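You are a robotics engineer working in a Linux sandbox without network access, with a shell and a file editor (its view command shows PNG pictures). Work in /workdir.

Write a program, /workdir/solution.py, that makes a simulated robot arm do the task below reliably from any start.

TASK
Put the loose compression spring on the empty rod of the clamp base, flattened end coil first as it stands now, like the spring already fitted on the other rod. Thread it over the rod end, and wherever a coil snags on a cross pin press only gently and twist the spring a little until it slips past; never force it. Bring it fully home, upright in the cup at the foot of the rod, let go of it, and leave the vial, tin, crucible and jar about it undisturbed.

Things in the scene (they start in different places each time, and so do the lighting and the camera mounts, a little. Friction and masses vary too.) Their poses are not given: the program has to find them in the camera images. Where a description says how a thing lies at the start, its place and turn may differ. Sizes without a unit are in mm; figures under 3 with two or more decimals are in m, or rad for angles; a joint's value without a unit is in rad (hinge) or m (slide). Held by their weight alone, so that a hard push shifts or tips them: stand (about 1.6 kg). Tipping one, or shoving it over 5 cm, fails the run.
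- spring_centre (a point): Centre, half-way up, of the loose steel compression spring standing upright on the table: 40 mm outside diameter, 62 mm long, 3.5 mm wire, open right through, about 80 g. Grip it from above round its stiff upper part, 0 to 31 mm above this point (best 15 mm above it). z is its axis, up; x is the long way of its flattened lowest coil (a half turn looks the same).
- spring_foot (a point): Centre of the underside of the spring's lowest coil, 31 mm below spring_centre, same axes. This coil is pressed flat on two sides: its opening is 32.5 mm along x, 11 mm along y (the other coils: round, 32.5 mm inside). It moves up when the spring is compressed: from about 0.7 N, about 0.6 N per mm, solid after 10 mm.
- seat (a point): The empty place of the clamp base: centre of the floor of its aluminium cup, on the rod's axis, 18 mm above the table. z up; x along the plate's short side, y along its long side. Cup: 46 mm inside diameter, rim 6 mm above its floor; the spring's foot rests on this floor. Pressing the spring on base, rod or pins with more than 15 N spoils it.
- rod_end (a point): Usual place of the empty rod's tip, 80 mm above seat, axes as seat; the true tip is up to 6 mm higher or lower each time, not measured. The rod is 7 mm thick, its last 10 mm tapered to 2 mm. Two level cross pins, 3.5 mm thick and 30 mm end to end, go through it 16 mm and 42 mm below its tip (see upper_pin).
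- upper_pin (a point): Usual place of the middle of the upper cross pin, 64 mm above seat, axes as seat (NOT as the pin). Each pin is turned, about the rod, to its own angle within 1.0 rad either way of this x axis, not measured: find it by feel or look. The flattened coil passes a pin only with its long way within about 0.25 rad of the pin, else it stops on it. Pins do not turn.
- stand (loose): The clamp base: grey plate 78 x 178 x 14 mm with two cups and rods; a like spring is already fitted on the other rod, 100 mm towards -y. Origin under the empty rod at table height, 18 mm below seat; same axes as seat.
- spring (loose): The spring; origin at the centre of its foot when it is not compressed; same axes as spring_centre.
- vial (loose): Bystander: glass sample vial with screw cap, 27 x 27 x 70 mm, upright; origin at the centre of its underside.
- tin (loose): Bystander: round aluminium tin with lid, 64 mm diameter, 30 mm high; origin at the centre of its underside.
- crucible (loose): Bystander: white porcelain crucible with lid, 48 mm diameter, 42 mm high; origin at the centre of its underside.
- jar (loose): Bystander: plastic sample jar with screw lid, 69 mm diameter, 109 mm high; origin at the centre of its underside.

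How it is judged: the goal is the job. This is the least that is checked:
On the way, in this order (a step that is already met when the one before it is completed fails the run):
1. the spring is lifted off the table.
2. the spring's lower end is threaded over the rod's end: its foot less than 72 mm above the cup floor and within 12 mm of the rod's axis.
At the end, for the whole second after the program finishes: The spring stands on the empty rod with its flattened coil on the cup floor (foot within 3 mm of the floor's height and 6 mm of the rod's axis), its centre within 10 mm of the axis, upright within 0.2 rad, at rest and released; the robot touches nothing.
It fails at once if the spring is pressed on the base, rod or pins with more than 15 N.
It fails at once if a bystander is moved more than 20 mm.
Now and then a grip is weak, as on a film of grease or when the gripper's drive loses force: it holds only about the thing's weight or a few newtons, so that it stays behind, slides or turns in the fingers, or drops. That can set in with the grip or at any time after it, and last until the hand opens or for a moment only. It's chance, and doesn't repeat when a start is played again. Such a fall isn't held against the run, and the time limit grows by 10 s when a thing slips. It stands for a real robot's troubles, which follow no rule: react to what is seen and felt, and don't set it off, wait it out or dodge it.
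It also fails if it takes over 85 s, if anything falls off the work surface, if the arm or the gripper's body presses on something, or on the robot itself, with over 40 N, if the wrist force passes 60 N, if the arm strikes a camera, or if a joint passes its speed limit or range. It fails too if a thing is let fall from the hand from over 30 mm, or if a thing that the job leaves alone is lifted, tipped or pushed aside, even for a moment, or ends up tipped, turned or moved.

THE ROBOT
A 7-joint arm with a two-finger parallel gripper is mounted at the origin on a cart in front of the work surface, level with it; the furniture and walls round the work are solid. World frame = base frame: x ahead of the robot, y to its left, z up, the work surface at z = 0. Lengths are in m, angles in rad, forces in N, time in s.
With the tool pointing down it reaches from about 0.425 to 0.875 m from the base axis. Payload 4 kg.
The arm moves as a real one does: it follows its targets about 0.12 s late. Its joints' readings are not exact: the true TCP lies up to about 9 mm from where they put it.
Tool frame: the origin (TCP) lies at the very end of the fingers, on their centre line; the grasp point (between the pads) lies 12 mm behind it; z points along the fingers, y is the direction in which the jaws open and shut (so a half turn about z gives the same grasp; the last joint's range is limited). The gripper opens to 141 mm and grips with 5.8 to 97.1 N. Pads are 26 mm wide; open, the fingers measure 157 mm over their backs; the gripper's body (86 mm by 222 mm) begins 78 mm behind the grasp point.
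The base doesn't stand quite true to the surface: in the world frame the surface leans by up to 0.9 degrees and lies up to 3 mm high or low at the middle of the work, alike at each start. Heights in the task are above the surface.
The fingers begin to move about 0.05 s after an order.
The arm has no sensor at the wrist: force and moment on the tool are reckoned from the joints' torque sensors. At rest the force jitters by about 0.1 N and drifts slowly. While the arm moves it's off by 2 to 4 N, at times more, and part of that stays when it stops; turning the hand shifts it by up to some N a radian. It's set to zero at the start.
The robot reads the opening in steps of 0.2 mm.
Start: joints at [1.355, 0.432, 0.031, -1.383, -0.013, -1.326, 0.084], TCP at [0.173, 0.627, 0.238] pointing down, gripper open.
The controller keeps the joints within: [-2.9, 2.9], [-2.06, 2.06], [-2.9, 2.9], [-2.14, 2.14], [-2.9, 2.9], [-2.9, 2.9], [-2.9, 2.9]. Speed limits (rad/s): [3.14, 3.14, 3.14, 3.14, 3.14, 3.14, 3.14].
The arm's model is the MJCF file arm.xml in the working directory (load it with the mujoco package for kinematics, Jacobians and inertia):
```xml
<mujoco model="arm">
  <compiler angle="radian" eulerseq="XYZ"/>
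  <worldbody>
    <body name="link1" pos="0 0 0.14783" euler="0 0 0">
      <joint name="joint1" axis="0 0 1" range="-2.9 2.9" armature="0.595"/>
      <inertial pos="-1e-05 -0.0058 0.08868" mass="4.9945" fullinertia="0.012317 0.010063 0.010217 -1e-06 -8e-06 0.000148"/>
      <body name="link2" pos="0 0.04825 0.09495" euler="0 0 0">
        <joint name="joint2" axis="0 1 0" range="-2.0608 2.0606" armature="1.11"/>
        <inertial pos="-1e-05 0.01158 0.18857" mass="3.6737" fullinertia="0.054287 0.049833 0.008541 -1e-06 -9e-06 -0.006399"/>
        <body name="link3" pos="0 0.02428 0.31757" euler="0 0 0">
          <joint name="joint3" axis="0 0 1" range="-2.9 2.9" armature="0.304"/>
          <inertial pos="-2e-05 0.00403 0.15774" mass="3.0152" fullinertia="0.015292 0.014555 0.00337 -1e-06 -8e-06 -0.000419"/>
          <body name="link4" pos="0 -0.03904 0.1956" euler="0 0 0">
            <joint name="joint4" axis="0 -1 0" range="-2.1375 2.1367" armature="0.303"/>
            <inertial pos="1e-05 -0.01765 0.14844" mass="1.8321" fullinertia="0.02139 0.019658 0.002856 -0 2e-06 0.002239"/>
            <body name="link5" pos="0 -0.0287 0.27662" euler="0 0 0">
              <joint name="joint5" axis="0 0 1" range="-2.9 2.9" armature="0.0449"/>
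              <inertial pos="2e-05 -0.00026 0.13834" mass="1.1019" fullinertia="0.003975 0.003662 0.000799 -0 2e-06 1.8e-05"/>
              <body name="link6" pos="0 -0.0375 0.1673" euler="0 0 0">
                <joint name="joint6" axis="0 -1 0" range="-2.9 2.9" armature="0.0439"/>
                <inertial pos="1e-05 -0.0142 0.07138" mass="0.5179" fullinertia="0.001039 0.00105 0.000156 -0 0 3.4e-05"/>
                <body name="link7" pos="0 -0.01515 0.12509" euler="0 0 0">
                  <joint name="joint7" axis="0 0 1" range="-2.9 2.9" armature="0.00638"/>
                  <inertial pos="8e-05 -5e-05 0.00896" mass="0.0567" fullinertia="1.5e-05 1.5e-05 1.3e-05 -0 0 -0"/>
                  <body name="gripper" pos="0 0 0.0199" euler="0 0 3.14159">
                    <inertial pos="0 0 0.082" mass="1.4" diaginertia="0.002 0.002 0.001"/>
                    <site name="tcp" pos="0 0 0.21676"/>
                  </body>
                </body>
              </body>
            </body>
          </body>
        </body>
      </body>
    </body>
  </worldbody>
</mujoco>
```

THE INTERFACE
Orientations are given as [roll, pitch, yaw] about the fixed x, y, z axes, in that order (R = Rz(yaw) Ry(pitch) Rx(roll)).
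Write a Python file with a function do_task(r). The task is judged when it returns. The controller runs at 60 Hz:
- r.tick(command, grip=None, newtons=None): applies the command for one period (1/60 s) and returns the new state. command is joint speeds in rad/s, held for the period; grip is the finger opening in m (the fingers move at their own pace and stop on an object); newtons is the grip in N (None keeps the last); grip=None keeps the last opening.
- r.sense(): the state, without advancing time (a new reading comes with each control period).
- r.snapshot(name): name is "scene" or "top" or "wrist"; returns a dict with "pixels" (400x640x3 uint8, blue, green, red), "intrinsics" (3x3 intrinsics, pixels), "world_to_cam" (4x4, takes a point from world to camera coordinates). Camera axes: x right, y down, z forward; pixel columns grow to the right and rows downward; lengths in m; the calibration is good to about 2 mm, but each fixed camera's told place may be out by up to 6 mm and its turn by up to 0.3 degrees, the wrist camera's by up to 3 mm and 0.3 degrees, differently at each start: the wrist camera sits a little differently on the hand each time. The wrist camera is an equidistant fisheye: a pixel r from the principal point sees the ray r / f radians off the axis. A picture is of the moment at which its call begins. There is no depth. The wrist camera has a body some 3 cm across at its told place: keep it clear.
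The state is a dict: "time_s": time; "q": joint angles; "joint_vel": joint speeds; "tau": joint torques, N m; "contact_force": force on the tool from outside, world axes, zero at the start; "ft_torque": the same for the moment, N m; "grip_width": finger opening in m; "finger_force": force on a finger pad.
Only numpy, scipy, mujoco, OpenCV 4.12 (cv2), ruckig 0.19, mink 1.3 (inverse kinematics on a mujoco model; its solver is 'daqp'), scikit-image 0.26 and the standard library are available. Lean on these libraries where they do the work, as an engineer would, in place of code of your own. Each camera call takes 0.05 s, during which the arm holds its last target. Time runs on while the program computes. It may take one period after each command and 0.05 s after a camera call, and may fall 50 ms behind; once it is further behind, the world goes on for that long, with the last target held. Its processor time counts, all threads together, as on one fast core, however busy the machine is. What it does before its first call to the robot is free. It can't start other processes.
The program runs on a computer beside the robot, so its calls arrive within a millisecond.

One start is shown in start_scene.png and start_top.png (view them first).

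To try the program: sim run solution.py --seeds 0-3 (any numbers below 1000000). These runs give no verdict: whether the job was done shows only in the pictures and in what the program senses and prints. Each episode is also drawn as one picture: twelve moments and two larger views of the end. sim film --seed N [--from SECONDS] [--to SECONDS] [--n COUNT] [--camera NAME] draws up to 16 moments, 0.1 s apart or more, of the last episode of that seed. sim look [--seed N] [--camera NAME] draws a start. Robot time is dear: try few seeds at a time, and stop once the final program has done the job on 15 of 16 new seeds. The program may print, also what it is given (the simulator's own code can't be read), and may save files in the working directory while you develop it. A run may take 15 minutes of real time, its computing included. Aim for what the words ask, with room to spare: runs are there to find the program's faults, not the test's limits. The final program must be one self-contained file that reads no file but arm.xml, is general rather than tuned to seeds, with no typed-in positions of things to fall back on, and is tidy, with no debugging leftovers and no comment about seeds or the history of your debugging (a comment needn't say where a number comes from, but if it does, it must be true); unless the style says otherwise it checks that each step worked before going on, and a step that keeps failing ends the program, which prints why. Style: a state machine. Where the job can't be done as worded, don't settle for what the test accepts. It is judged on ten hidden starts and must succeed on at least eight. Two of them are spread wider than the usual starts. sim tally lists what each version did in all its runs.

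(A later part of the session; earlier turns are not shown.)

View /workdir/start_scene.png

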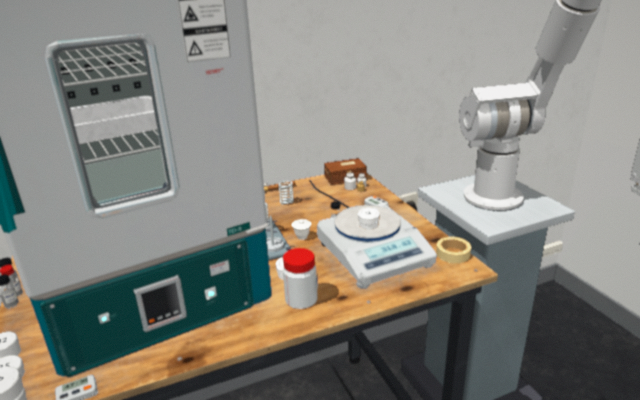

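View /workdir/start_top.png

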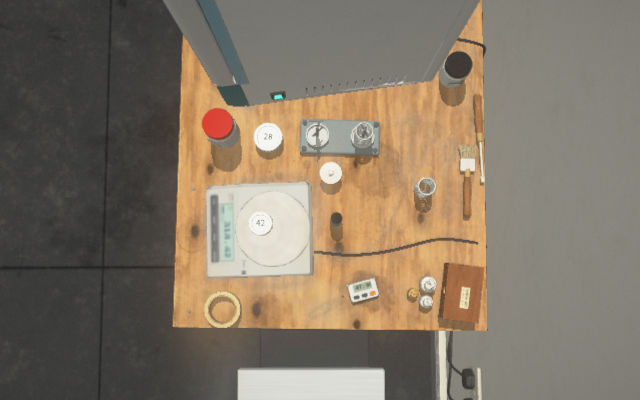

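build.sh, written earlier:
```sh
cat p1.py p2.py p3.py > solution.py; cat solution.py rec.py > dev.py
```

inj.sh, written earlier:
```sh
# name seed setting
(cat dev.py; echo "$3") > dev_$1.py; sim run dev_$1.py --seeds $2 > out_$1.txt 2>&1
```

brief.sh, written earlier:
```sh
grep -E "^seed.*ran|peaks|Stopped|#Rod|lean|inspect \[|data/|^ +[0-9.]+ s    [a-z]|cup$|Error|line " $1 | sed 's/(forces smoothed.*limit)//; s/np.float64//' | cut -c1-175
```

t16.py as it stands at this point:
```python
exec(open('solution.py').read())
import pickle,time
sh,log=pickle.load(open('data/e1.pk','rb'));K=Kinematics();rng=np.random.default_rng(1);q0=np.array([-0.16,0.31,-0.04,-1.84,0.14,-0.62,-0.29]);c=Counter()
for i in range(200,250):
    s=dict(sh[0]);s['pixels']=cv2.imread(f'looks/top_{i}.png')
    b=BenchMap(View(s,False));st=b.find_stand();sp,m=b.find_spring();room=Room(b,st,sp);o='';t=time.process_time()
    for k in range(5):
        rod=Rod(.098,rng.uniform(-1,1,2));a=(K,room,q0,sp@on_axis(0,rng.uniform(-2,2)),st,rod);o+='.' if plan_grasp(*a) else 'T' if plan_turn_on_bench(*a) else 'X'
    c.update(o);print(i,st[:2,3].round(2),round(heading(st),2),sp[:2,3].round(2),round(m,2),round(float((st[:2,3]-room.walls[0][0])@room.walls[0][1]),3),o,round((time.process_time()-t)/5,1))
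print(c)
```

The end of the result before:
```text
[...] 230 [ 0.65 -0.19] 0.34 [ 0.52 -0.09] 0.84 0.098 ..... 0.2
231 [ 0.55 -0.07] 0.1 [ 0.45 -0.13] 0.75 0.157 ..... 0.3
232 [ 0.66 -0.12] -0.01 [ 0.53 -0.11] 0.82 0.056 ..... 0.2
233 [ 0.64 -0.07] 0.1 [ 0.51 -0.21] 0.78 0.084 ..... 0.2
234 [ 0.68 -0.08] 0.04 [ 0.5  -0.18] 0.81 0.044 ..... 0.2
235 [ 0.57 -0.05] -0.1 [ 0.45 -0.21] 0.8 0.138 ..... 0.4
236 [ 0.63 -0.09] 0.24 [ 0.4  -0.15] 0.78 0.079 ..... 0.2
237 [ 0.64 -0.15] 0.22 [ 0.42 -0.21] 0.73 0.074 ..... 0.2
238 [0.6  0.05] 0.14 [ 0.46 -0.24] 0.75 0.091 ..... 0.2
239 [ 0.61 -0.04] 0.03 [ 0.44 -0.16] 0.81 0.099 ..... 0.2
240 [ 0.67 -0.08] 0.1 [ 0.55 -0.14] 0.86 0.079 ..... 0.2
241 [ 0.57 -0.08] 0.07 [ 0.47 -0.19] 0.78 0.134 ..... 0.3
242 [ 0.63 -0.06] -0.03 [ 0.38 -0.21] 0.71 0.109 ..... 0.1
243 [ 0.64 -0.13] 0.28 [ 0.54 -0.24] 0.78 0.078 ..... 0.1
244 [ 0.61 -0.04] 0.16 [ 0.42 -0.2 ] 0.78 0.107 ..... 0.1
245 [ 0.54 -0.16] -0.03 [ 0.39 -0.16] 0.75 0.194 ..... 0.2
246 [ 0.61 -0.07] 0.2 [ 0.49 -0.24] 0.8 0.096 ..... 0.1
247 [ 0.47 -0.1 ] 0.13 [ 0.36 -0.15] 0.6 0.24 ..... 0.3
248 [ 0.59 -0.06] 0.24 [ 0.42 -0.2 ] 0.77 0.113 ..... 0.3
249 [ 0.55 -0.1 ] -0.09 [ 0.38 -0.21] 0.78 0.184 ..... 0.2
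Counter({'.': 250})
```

```bash
cd /workdir; cat > t17.py <<'E'
exec(open('solution.py').read())
import pickle
np.set_printoptions(precision=2,suppress=True,linewidth=190)
sh,log=pickle.load(open('data/r25_680.pk','rb'));w=[s for s in sh if s['n']=='wrist' and s['s']['time_s']>19][:3];V=[View(s,True) for s in w]
for v,s in zip(V,w):v.from_world=s['job']['mount']@v.from_world
R=[locate_plate(v,s['job']['stand']) for v,s in zip(V,w)];S=[r[0] for r in R];print([(r[0][:3,3]*1e3,r[1]) for r in R]);rod=Rod(*w[0]['job']['rod'])
for k in([0],[1],[2],[0,1],[1,2],[0,2]):
    h,sc=find_top_coil([V[i] for i in k],[S[i] for i in k],hanging_guesses(rod),6,.05);print(k,h[:3,3]*1e3,apply(h,np.array([0,0,.06]))*1e3,h[:2,2],sc)
sh,log=pickle.load(open('data/e1.pk','rb'));ims=[]
for i in(247,218,201,207):
    s=dict(sh[0]);s['pixels']=cv2.imread(f'looks/top_{i}.png');b=BenchMap(View(s,False));sp,m=b.find_spring();u=b.view.pixels(b.view.from_world,sp[:3,3]+[0,0,.03]);x,y=u.astype(int)
    im=cv2.resize(s['pixels'][y-45:y+45,x-45:x+45],None,fx=5,fy=5,interpolation=cv2.INTER_CUBIC)
    for k in(BAR,-BAR):
        p=[tuple(int(c) for c in (b.view.pixels(b.view.from_world@sp,np.array([t,k,0]))-[x-45,y-45]+.5)*5) for t in(-.03,.03)];cv2.line(im,*p,(0,0,255))
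    ims.append(im)
cv2.imwrite('m.png',np.hstack(ims))
E
OMP_NUM_THREADS=1 python t17.py
```

View /workdir/m.png

```text
[(array([678.06,  19.  ,  -6.85]), np.float64(0.564935064935065)), (array([677.67,  -6.27,  -7.91]), np.float64(0.6883116883116883)), (array([677.54,  -6.27,  -7.45]), np.float64(0.6818181818181818))]
[0] [-12.03   7.08  60.55] [ -8.58  -4.13 119.39] [ 0.06 -0.19] 0.7986656
[1] [ 1.65 -1.57 60.43] [ -9.68  25.91 112.55] [-0.19  0.46] 1.0
[2] [ 2.33  3.5  49.51] [ -9.53  25.68 103.98] [-0.2   0.37] 0.9729224
[0, 1] [ 2.31  3.9  45.67] [ -7.88  26.11 100.47] [-0.17  0.37] 0.5622896
[1, 2] [ 0.61 -1.14 56.05] [ -9.29  26.05 108.61] [-0.17  0.45] 0.9845232
[0, 2] [ 2.83  2.18 48.17] [ -9.09  25.61 102.1 ] [-0.2   0.39] 0.5615872
```

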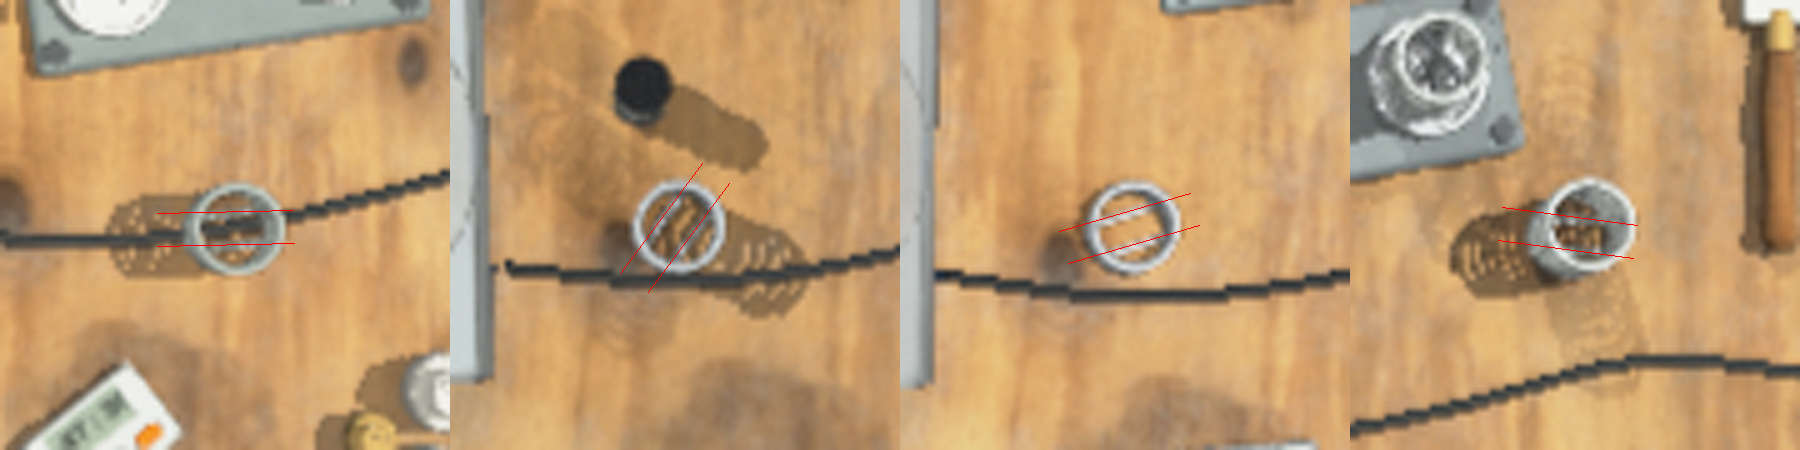

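```bash
cd /workdir && ls && wc -l p1.py p2.py p3.py && cat p1.py
```

```bash
cd /workdir && cat p2.py
```

```bash
cd /workdir && head -c 29000 p3.py
```

```bash
cd /workdir && tail -c +29001 p3.py; cat rec.py brief.sh inj.sh build.sh
```

```text
a.py
arm.xml
brief.sh
build.sh
data
dev.py
dev_A.py
dev_B.py
dev_C.py
dev_D.py
dev_E.py
inj.sh
lib0.py
looks
m.png
m2.png
m_r2_80.png
m_r3_179.png
m_r4_611.png
out.txt
out_A.txt
out_B.txt
out_C.txt
out_D.txt
out_E.txt
p1.py
p2.py
p3.py
pics
probe.py
rec.py
solution.py
start_scene.png
start_top.png
t1.py
t10.py
t11.py
t12.py
t13.py
t14.py
t15.py
t16.py
t17.py
t2.py
t3.py
t4.py
t5.py
t6.py
t7.py
t8.py
t9.py
  540 p1.py
  370 p2.py
  456 p3.py
 1366 total
"""Thread the loose compression spring onto the empty rod of the clamp base.

The hand holds the spring leaning back about its jaw axis. That keeps its wide body off the
wall behind the rod, and puts the wrist camera above the spring's bore, so that spring and base
are measured in the same pictures and the arm's own errors cancel. The cross pins are found by
look; every descent is guarded by feel.
"""
import itertools
from collections import Counter, deque, namedtuple

import cv2
import mink
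import mujoco
import numpy as np
import ruckig
from scipy.interpolate import CubicSpline
from scipy.ndimage import map_coordinates
from scipy.optimize import least_squares
from scipy.spatial.transform import Rotation
from skimage.measure import LineModelND, ransac

cv2.setNumThreads(1)

# The parts (m).
WIRE = 0.00175                  # radius of the spring's wire, and of the cross pins
COIL = 0.01825                  # radius of a coil's centre line
BAR = 0.00725                   # from the axis to each straight side of the flattened coil
LENGTH = 0.062
PLATE_HALF = np.array([0.039, 0.089])
PLATE_MIDDLE = -0.05            # along the stand's y
PLATE_TOP = 0.014
PLATE_BEVEL = 0.003
CUP_RADIUS, CUP_RIM = 0.0258, 0.024
SEAT = 0.018
USUAL_TIP = 0.098
PIN_DEPTHS = (0.016, 0.042)     # below the tip
PIN_HALF = 0.015
OVEN_FEET = 0.016               # height of the lower edge of the wall behind the stand


class Failure(Exception):
    """A step did not work."""


# ---------------------------------------------------------------------------------- geometry

def pose(xyz=(0, 0, 0), rotvec=(0, 0, 0)):
    out = np.eye(4)
    out[:3, :3] = cv2.Rodrigues(np.array(rotvec, float))[0]
    out[:3, 3] = xyz
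    return out


def on_axis(height, turn=0.0):
    return pose((0, 0, height), (0, 0, turn))


def apply(transform, points):
    return points @ transform[:3, :3].T + transform[:3, 3]


def inv(transform):
    return np.linalg.inv(transform)


def heading(transform):
    return np.arctan2(transform[1, 0], transform[0, 0])


def is_upright(transform):
    return transform[2, 2] > 0.9


def wrap(angle, period=2 * np.pi):
    return (angle + period / 2) % period - period / 2


def unit(vectors):
    return vectors / np.linalg.norm(vectors, axis=-1, keepdims=True)


def grid(xs, ys, zs):
    return np.stack(np.meshgrid(xs, ys, zs), -1).reshape(-1, 3)


def steps(half, step):
    return np.arange(-half, half + 1e-9, step)


# ------------------------------------------------------------------------------------ vision

# Points on the outline of a part, in the part's frame, with the directions along and out of it.
Outline = namedtuple("Outline", "points along out")
# The height of the rod's tip and the angles of the upper and lower pin, in the stand's frame.
Rod = namedtuple("Rod", "tip pins")


class View:
    """A picture with its calibration, and the channels in which edges are sought."""

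    def __init__(self, shot, fisheye):
        self.fisheye = fisheye
        self.focal = shot["intrinsics"][0, 0]
        self.centre = shot["intrinsics"][:2, 2]
        self.from_world = shot["world_to_cam"]
        blue, green, red = cv2.split(shot["pixels"].astype(np.float32))
        warmth = np.minimum(red - blue, 1.8 * (green - blue)) / (red + blue + 10)
        warm = warmth[::3, ::3][warmth[::3, ::3] > 0.15]
        # 1 on the wooden bench, lit or shaded, and 0 on anything grey.
        self.wood = np.clip(warmth / (np.median(warm) if warm.size else 1.0), 0, 1)
        self.light = np.log((blue + green + red) / 3 + 10)

    def pixels(self, from_part, points):
        p = apply(from_part, points)
        off_axis = np.hypot(p[..., 0], p[..., 1]) + 1e-12
        scale = np.arctan2(off_axis, p[..., 2]) / off_axis if self.fisheye else 1 / p[..., 2]
        return self.centre + self.focal * p[..., :2] * scale[..., None]

    @staticmethod
    def sample(channel, uv):
        return map_coordinates(channel, [uv[..., 1], uv[..., 0]], order=1, mode="nearest")

    def find_edges(self, channel, contrast, outline, from_part, reach):
        """Look across the outline for the strongest rise of the channel within reach pixels."""
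        uv = self.pixels(from_part, outline.points)
        along = unit(self.pixels(from_part, outline.points + 1e-4 * outline.along) - uv)
        normal = along[:, ::-1] * (1, -1)
        out = self.pixels(from_part, outline.points + 1e-4 * outline.out) - uv
        normal *= np.sign((normal * out).sum(1))[:, None]
        across = steps(reach + 1.5, 0.5)
        line = uv[:, None] + across[:, None] * normal[:, None]
        profile = sum(self.sample(channel, line + k * along[:, None]) for k in (-1, 0, 1)) / 3
        rise = profile[:, 4:] - profile[:, :-4]
        best = rise[:, 1:-1].argmax(1) + 1
        before, peak, after = (rise[np.arange(len(uv)), best + k] for k in (-1, 0, 1))
        offset = across[best + 2] + 0.25 * (after - before) / np.maximum(2 * peak - before - after, 1e-6)
        good = (peak > contrast) & (peak >= before) & (peak >= after)
        return outline.points[good], (uv + offset[:, None] * normal)[good], normal[good]


def joined(outlines):
    return Outline(*(np.concatenate(field) for field in zip(*outlines)))


def ring(radius, height, count=72):
    angles = np.linspace(0, 2 * np.pi, count, endpoint=False)
    out = np.c_[np.cos(angles), np.sin(angles), np.zeros(count)]
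    return Outline(radius * out + (0, 0, height), np.cross((0, 0, 1), out), out)


def straight(xs, y, height):
    count = len(xs)
    return Outline(np.c_[xs, np.full(count, y), np.full(count, height)],
                   np.tile((1.0, 0, 0), (count, 1)), np.tile((0, 1.0, 0), (count, 1)))


def wire_sides(centre_line, eye, radius=WIRE, sides=(1, -1)):
    """The outline of a round wire as seen from eye."""
    across = unit(np.cross(centre_line.along, centre_line.points - eye))
    across *= np.sign((across * centre_line.out).sum(1))[:, None]
    return joined([Outline(centre_line.points + side * radius * across, centre_line.along, side * across)
                   for side in sides])


def plate_outline(eye):
    sides = []
    for axis, sign in itertools.product((0, 1), (1, -1)):
        out, along = sign * np.eye(3)[axis], np.eye(3)[1 - axis]
        middle = out * (PLATE_HALF[axis] - PLATE_BEVEL) + (0, PLATE_MIDDLE, 0)
        middle[2] = PLATE_BEVEL if (eye - middle) @ out > 0 else PLATE_TOP - PLATE_BEVEL
        span = PLATE_HALF[1 - axis] - 0.007
        points = middle + np.arange(-span, span, 0.003)[:, None] * along
        sides.append(Outline(points, np.tile(along, (len(points), 1)), np.tile(out, (len(points), 1))))
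    return wire_sides(joined(sides), eye, PLATE_BEVEL, (1,))


def cup_outline(_eye):
    rim = ring(CUP_RADIUS, CUP_RIM, 48)
    return rim._replace(out=-rim.out)


PIN_LINE = straight(np.outer((-1, 1), np.arange(0.0065, 0.0136, 0.001)).ravel(), 0, 0)


def pin_outline(eye):
    return wire_sides(PIN_LINE, eye)


def hidden_by_spring(points, eye):
    """Whether the sight lines through the points meet the spring, seen nearly end on."""
    rays = points - eye
    top, foot = (eye[:2] + rays[:, :2] * ((z - eye[2]) / rays[:, 2:]) for z in (LENGTH - WIRE, WIRE))
    radii = np.linalg.norm([top, foot], axis=2)
    wall = (radii.max(0) > COIL - WIRE) & (radii.min(0) < COIL + WIRE)
    bars = (radii[1] < COIL) & (np.abs(np.abs(foot[:, 1]) - BAR) < WIRE)
    return wall | bars


def spring_outline(eye):
    xs = np.arange(-0.015, 0.0151, 0.001)
    wires = [ring(COIL, LENGTH - WIRE), ring(COIL, WIRE), straight(xs, BAR, WIRE), straight(xs, -BAR, WIRE)]
    outline = wire_sides(joined(wires), eye)
    free = ~(hidden_by_spring(outline.points + 0.0003 * outline.out, eye)
             | hidden_by_spring(outline.points + 0.002 * outline.out, eye))
    return Outline(*(field[free] for field in outline))


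# A part to be fitted in one view: its outline as a function of the eye, and how its edges look.
Feature = namedtuple("Feature", "view outline channel contrast")


def fit_edges(features, place, spreads, reaches):
    """Fit the parameters of place(), which gives each feature's pose in its camera.

    The parameters start at 0 and are expected within their spreads. Returns them, and for each
    feature the share of its outline that lies on an edge in the picture.
    """
    spreads = np.asarray(spreads, float)
    scaled = np.zeros(len(spreads))
    for reach in reaches:
        found, sizes = [], []
        for feature, from_part in zip(features, place(scaled * spreads)):
            outline = feature.outline(inv(from_part)[:3, 3])
            sizes.append(max(len(outline.points), 1))
            found.append(feature.view.find_edges(feature.channel, feature.contrast, outline,
                                                 from_part, reach))

        def misses(x):
            return [((feature.view.pixels(from_part, points) - seen) * normal).sum(1)
                    for feature, from_part, (points, seen, normal) in zip(features, place(x * spreads), found)]

        def residuals(x):
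            miss = np.concatenate(misses(x)) / (0.25 * reach)
            return np.r_[np.sign(miss) * np.sqrt(np.log1p(miss ** 2)), x]

        scaled = least_squares(residuals, scaled, max_nfev=4, ftol=1e-3).x
    return scaled * spreads, [np.sum(np.abs(m) < 0.8) / n for m, n in zip(misses(scaled), sizes)]


def stand_features(view):
    return [Feature(view, plate_outline, view.wood, 0.35), Feature(view, cup_outline, view.light, 0.08)]


def locate_plate(view, stand):
    """The stand's pose from its plate's outline, given a guess that is good to some 25 mm."""
    from_stand = view.from_world @ stand
    outline = plate_outline(inv(from_stand)[:3, 3])
    shifts = grid(steps(0.028, 0.004), steps(0.028, 0.004), [0])
    outside, inside = (view.sample(view.wood, view.pixels(from_stand, outline.points + k * outline.out + shifts[:, None]))
                       for k in (0.003, -0.003))
    return track_plate(view, stand @ pose(shifts[(outside - inside).sum(1).argmax()]), 0.004, (5, 2.5, 1.5))


def track_plate(view, stand, height_spread=0.0005, reaches=(5, 2.5, 1.5)):
    """Refine the stand's place and turn on the bench. Returns it and the share of outline seen."""
    def moved(p):
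        return stand @ pose(p[:3], (0, 0, p[3]))

    p, (share,) = fit_edges(stand_features(view)[:1], lambda p: [view.from_world @ moved(p)],
                            (0.004, 0.004, height_spread, 0.03), reaches)
    return moved(p), share


def pin_poses(rod):
    return [on_axis(rod.tip - depth, angle) for depth, angle in zip(PIN_DEPTHS, rod.pins)]


def guess_pins(views, stands):
    """The tip's height and the pins' angles that put dark lines where the pictures have them."""
    angles = np.arange(-np.pi / 2, np.pi / 2, 0.04)
    tips = USUAL_TIP + np.arange(-0.007, 0.0071, 0.002)
    strips = PIN_LINE.points[::2] + np.outer(np.arange(-5, 6) * 0.001, (0, 1, 0))[:, None]
    turned = np.array([apply(on_axis(0, angle), strips) for angle in angles])
    scores = np.zeros((len(tips), 2, len(angles), 5))
    for (i, tip), (k, depth) in itertools.product(enumerate(tips), enumerate(PIN_DEPTHS)):
        for view, stand in zip(views, stands):
            light = view.sample(view.light, view.pixels(view.from_world @ stand @ on_axis(tip - depth), turned))
            for beside in (light[:, :-6], light[:, 6:]):
                scores[i, k] += np.clip(beside - light[:, 3:-3], -0.6, 0.6).mean(2)
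    scores = scores.max(3)      # over sideways shifts, as the rod's lean is not known yet
    best = scores.max(2).sum(1).argmax()
    return Rod(tips[best], angles[scores[best].argmax(1)])


def measure_rod(views, stands):
    """Fit the stand, its rod and the error of the wrist camera's mounting to several views at once."""
    guess = guess_pins(views, stands)
    middle = stands[0].copy()
    middle[:3, 3] = np.mean([stand[:3, 3] for stand in stands], axis=0)

    def solution(p):
        return middle @ pose(p[:3], p[3:6]), Rod(guess.tip + p[6], guess.pins + p[7:9]), pose(p[9:12])

    def place(p):
        stand, rod, mount = solution(p)
        parts = [np.eye(4)] * 2 + pin_poses(rod)
        slacks = p[12:].reshape(-1, 3)      # the arm's own error in each view
        cameras = [mount @ view.from_world @ pose(slack) @ stand for view, slack in zip(views, slacks)]
        return [camera @ part for camera in cameras for part in parts]

    features = [feature for view in views
                for feature in stand_features(view) + [Feature(view, pin_outline, view.light, 0.12)] * 2]
    spreads = [0.005] * 3 + [0.015] * 3 + [0.004, 0.1, 0.1] + [0.002] * 3 + [0.0004] * 3 * len(views)
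    p, shares = fit_edges(features, place, spreads, (4, 2.5, 1.5, 1.5))
    return *solution(p), np.reshape(shares, (-1, 4)).mean(0)


def hidden_by_hand(points, eye):
    """Whether the sight lines to points in the tool frame meet the hand, with its fingers on the spring."""
    rays = points - eye
    hidden = np.zeros(len(points), bool)
    for zs, half_x, ys in (((-0.108,), 0.026, (0, 0.12)), ((-0.088,), 0.021, (0.016, 0.08)),
                           ((-0.08, -0.07, -0.06), 0.017, (0.016, 0.04)), (np.linspace(-0.05, 0.002, 7), 0.016, (0.016, 0.031))):
        for z in zs:
            x, y = np.abs(eye[:2] + rays[:, :2] * ((z - eye[2]) / rays[:, 2:])).T
            hidden |= (x < half_x) & (y >= ys[0]) & (y < ys[1])
    return hidden


def track_rod(view, stand, rod, tool, held, after_travel):
    """Refine the stand's pose in a view past the hand and down the bore of the held spring."""
    def unhidden(outline_of, part):
        to_tool = inv(tool) @ stand @ part
        blockers = (hidden_by_hand, to_tool), (hidden_by_spring, inv(held) @ to_tool)

        def outline(eye):
            whole = outline_of(eye)
            free = ~np.any([hidden(apply(frame, whole.points + k * whole.out), apply(frame, eye))
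                            for hidden, frame in blockers for k in (-0.0015, 0.0005, 0.0025)], axis=0)
            return Outline(*(field[free] for field in whole))
        return outline

    def moved(p):
        return stand @ pose(p[:3], p[3:])

    parts = [np.eye(4)] + pin_poses(rod)
    if after_travel:
        plate = Feature(view, unhidden(plate_outline, parts[0]), view.wood, 0.35)
        stand = moved(fit_edges([plate], lambda p: [view.from_world @ moved(p)],
                                (0.004, 0.004, 0.001, 1e-4, 1e-4, 0.01), (8, 4))[0])
    features = [Feature(view, unhidden(plate_outline, parts[0]), view.wood, 0.35)]
    features += [Feature(view, unhidden(pin_outline, pin), view.light, 0.15) for pin in parts[1:]]
    p, shares = fit_edges(features, lambda p: [view.from_world @ moved(p) @ part for part in parts],
                          (0.001, 0.001, 0.0004, 0.002, 0.002, 0.004), (3, 1.5, 1.5))
    return moved(p), shares


def fit_spring(view, spring, spreads, reaches=(4, 2, 1.5)):
    """Refine the spring's pose from its outline against the bench. Returns it and the share seen."""
    def moved(p):
        return spring @ pose((0, 0, LENGTH)) @ pose(p[:3], p[3:]) @ pose((0, 0, -LENGTH))

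    p, (share,) = fit_edges([Feature(view, spring_outline, view.wood, 0.3)],
                            lambda p: [view.from_world @ moved(p)], spreads, reaches)
    return moved(p), share


def search_spring(view, near, radius, step):
    """The place and turn, about an upright guess, at which the spring's silhouette matches best."""
    patch = grid(steps(0.0255, 0.0015), steps(0.0255, 0.0015), [LENGTH / 2])
    patch = patch[np.hypot(patch[:, 0], patch[:, 1]) < 0.026]
    from_near = view.from_world @ near
    eye = inv(from_near)[:3, 3]
    turns = np.arange(-np.pi / 2, np.pi / 2, 0.13)
    models = np.array([hidden_by_spring(apply(on_axis(0, -t), patch), apply(on_axis(0, -t), eye)) for t in turns])
    shifts = grid(steps(radius, step), steps(radius, step), [0])
    seen = -view.sample(view.wood, view.pixels(from_near, patch + shifts[:, None]))
    match = unit(seen - seen.mean(1, keepdims=True) + 1e-9) @ unit(models - models.mean(1, keepdims=True)).T
    i, k = np.unravel_index(match.argmax(), match.shape)
    return near @ pose(shifts[i], (0, 0, turns[k])), match[i, k]


TOP_COIL = np.array([ring(COIL + k, 0, 32).points for k in (-WIRE, 0, WIRE)])


def find_top_coil(views, frames, guesses, rounds=3, tilt_spread=0.0):
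    """The spring whose top coil all the views see best as a ridge of brightness, and a score of up to 1.

    This works on any ground. Each view has its own frame; the result and the guesses are in that frame.
    A guess is the place of the top coil's centre and its tilt about x and y. Each round looks about the best.
    """
    def scores(rows):
        tilts = Rotation.from_rotvec(np.c_[rows[:, 3:], np.zeros(len(rows))]).as_matrix()
        points = TOP_COIL @ tilts.transpose(0, 2, 1)[:, None] + rows[:, None, None, :3]
        light = np.array([view.sample(view.light, view.pixels(view.from_world @ frame, points))
                          for view, frame in zip(views, frames)])
        return np.clip((light[:, :, 1:2] - light[:, :, ::2]) / 0.025, -1, 1).mean((0, 2, 3))

    rng = np.random.default_rng(0)
    spreads = (0.0006, 0.0006, 0.002, tilt_spread, tilt_spread)
    score = scores(guesses)
    for _ in range(rounds):
        best = guesses[np.argsort(-score)[:20]]
        guesses = np.r_[best, np.repeat(best, 15, 0) + rng.normal(size=(300, 5)) * spreads]
        score = scores(guesses)
    best = guesses[score.argmax()]
    return pose(best[:3], (*best[3:], 0)) @ on_axis(WIRE - LENGTH), score.max()


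def upright_guesses(sideways, foot_heights):
    return np.pad(grid(sideways, sideways, foot_heights + LENGTH - WIRE), ((0, 0), (0, 2)))


def hanging_guesses(rod):
    """The spring resting on either pin, leaning any way."""
    tilts = grid(steps(0.78, 0.026), steps(0.78, 0.026), [0])
    tilts = tilts[np.linalg.norm(tilts, axis=1) < 0.78]
    tops = Rotation.from_rotvec(tilts).apply((0, 0, LENGTH - WIRE))
    return np.concatenate([np.c_[tops + (0, 0, rod.tip - depth + k), tilts[:, :2]]
                           for depth in PIN_DEPTHS for k in (0.0005, 0.0045)])


def find_flat_turn(view, spring):
    """The turn of the spring at which the flattened coil's straight sides lie on edges."""
    turns = steps(np.pi / 2, 0.05)
    strips = np.array([grid(steps(0.013, 0.001), np.array([BAR, -BAR]) + k, [WIRE])
                       for k in (-0.0027, -0.0008, 0.0027, 0.0008)])
    turned = np.array([apply(on_axis(0, turn), strips) for turn in turns])
    light = view.sample(view.light, view.pixels(view.from_world @ spring, turned))
    contrast = np.minimum(np.abs(light[:, ::2] - light[:, 1::2]), 0.15).mean((1, 2))
    return turns[(contrast - 0.008 * np.abs(turns)).argmax()]


def lying(place):
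    """The pose of a spring on its side, its middle above the origin of place and its top towards x."""
    return place @ pose((0, 0, COIL + WIRE), (0, np.pi / 2, 0)) @ on_axis(-LENGTH / 2)


def fit_lying(views, place):
    """Refine the place of a lying spring. Of its two ends, only the top shows a whole round coil."""
    shifts = grid(steps(0.014, 0.001), steps(0.014, 0.001), [0])
    spring = lying(np.eye(4))
    top = ring(COIL, LENGTH - WIRE, 48)
    flanks = grid([0], [-1, 1], np.arange(0.008, LENGTH, 0.003))
    found = []
    for turn in np.add.outer((0, np.pi), steps(0.21, 0.07)).ravel():
        score = 0
        for view in views:
            from_place = view.from_world @ place @ on_axis(0, turn)
            rays = top.points - inv(from_place @ spring)[:3, 3]
            arc = top.points[(top.out * rays).sum(1) * rays[:, 2] < 0]      # the half that borders on the bench
            for inside, outside in ((arc, arc + (0, 0, 0.0035)), (flanks * (1, 0.017, 1), flanks * (1, 0.023, 1))):
                wood = [view.sample(view.wood, view.pixels(from_place, apply(spring, points) + shifts[:, None])).mean(1)
                        for points in (inside, outside)]
                score += (wood[1] - wood[0]) / (2 * len(views))
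        found.append((score.max(), place @ on_axis(0, turn) @ pose(shifts[score.argmax()])))
    return max(found, key=lambda pair: pair[0])[::-1]


class BenchMap:
    """The bench as the top camera sees it, on a grid that covers the arm's reach."""

    CELL = 0.002
    CORNER = np.array([0.25, -0.5])
    SHAPE = (310, 450)

    def __init__(self, view):
        self.view = view
        self.xy = self.CORNER + self.CELL * np.moveaxis(np.indices(self.SHAPE), 0, -1)

    def wood(self, height):
        points = np.dstack([self.xy, np.full(self.SHAPE, height)])
        uv = self.view.pixels(self.view.from_world, points).astype(np.float32)
        return cv2.remap(self.view.wood, uv, None, cv2.INTER_LINEAR)

    def offsets(self, half):
        cells = round(half / self.CELL)
        return np.meshgrid(*[np.arange(-cells, cells + 1) * self.CELL] * 2, indexing="ij")

    def find_rectangle(self, wood, half):
        """The pose of the rectangle that best has no wood inside it and wood all round it, and its score."""
        best = (None, -1)
        dx, dy = self.offsets(np.hypot(*half) + 0.012)
        for turn in np.arange(-np.pi / 2, np.pi / 2, 0.07):
            c, s = np.cos(turn), np.sin(turn)
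            beyond = np.maximum(np.abs(c * dx + s * dy) - half[0], np.abs(c * dy - s * dx) - half[1])
            inside, border = beyond < 0, (beyond > 0) & (beyond < 0.01)
            score = cv2.filter2D(wood, -1, (border / border.sum() - inside / inside.sum()).astype(np.float32))
            cell = np.unravel_index(score.argmax(), self.SHAPE)
            if score[cell] > best[1]:
                best = pose((*self.xy[cell], 0), (0, 0, turn)), score[cell]
        return best

    def find_stand(self):
        plate, score = self.find_rectangle(self.wood(PLATE_TOP), PLATE_HALF)
        if score < 0.5:
            raise Failure("the top camera does not see the clamp base")
        return track_plate(self.view, plate @ pose((0, -PLATE_MIDDLE, 0)), reaches=(3, 1.5))[0]

    def find_fallen(self, before, stood):
        """The place of a lying spring, as what is new since the map before, and its score."""
        was_wood = np.maximum(before.wood(COIL), np.linalg.norm(self.xy - stood[:2, 3], axis=2) < 0.034)
        return self.find_rectangle(1 - np.maximum(was_wood - self.wood(COIL), 0), (LENGTH / 2, COIL + WIRE))

    def find_spring(self):
        """The upright spring, a grey ring with wood inside and out, and how well it matches."""
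        radius = np.hypot(*self.offsets(0.03))
        coil, bore, around = np.abs(radius - COIL) < 0.002, radius < 0.013, np.abs(radius - 0.027) < 0.003
        wood = self.wood(LENGTH / 2)
        on_coil, in_bore, outside = (cv2.filter2D(wood, -1, (m / m.sum()).astype(np.float32))
                                     for m in (coil, bore, around))
        score = np.minimum(in_bore, outside) + outside - 2 * on_coil
        peaks = np.argwhere(score == cv2.dilate(score, np.ones((15, 15))))
        peaks = sorted(map(tuple, peaks), key=lambda cell: -score[cell])[:5]
        return max((search_spring(self.view, pose((*self.xy[cell], 0)), 0.004, 0.001) for cell in peaks),
                   key=lambda found: found[1])

    def find_walls(self, stand):
        """Where the bench ends behind the stand and to its right, as (point, inward normal)."""
        wood = cv2.morphologyEx((self.wood(OVEN_FEET) > 0.55).astype(np.uint8), cv2.MORPH_OPEN, np.ones((3, 3)))
        rows, columns = np.arange(self.SHAPE[0]), np.arange(self.SHAPE[1])
        far = self.xy[rows[-1] - wood[::-1].argmax(0), columns][wood.any(0)]
        right = self.xy[rows, wood.argmax(1)][wood.any(1)]
        walls = []
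        for edge in (far[np.abs(far[:, 1] - stand[1, 3]) < 0.2], right):
            line, _ = ransac(edge, LineModelND, 2, 0.003, max_trials=40, rng=0)
            normal = line.direction[::-1] * (1, -1)
            walls.append((line.origin, normal * np.sign((stand[:2, 3] - line.origin) @ normal)))
        return walls

    def find_obstacles(self, stand, spring):
        """What stands on the bench, as (height, map of distances), taking each for the tallest of its width."""
        def disc(diameter):
            return cv2.getStructuringElement(cv2.MORPH_ELLIPSE, (round(diameter / self.CELL) | 1,) * 2)

        def distances(mask):
            return self.CELL * cv2.distanceTransform((mask == 0).astype(np.uint8), cv2.DIST_L2, 5)

        things = self.wood(0) < 0.5
        on_stand = (self.xy - stand[:2, 3]) @ stand[:2, :2] - (0, PLATE_MIDDLE)
        things &= (np.abs(on_stand) > PLATE_HALF + 0.012).any(2)
        things &= np.linalg.norm(self.xy - spring[:2, 3], axis=2) > 0.036
        for point, normal in self.find_walls(stand):
            things &= (self.xy - point) @ normal > 0.008
        small, middling, large = (cv2.morphologyEx(things.astype(np.uint8), cv2.MORPH_OPEN, disc(width))
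                                  for width in (0.018, 0.042, 0.070))
        slim = cv2.morphologyEx(small & ~middling, cv2.MORPH_OPEN, disc(0.018))
        plate = (np.abs(on_stand) < PLATE_HALF).all(2)
        return [(PLATE_TOP, distances(plate)), (0.045, distances(middling)), (0.072, distances(slim)),
                (0.112, distances(large))]
```

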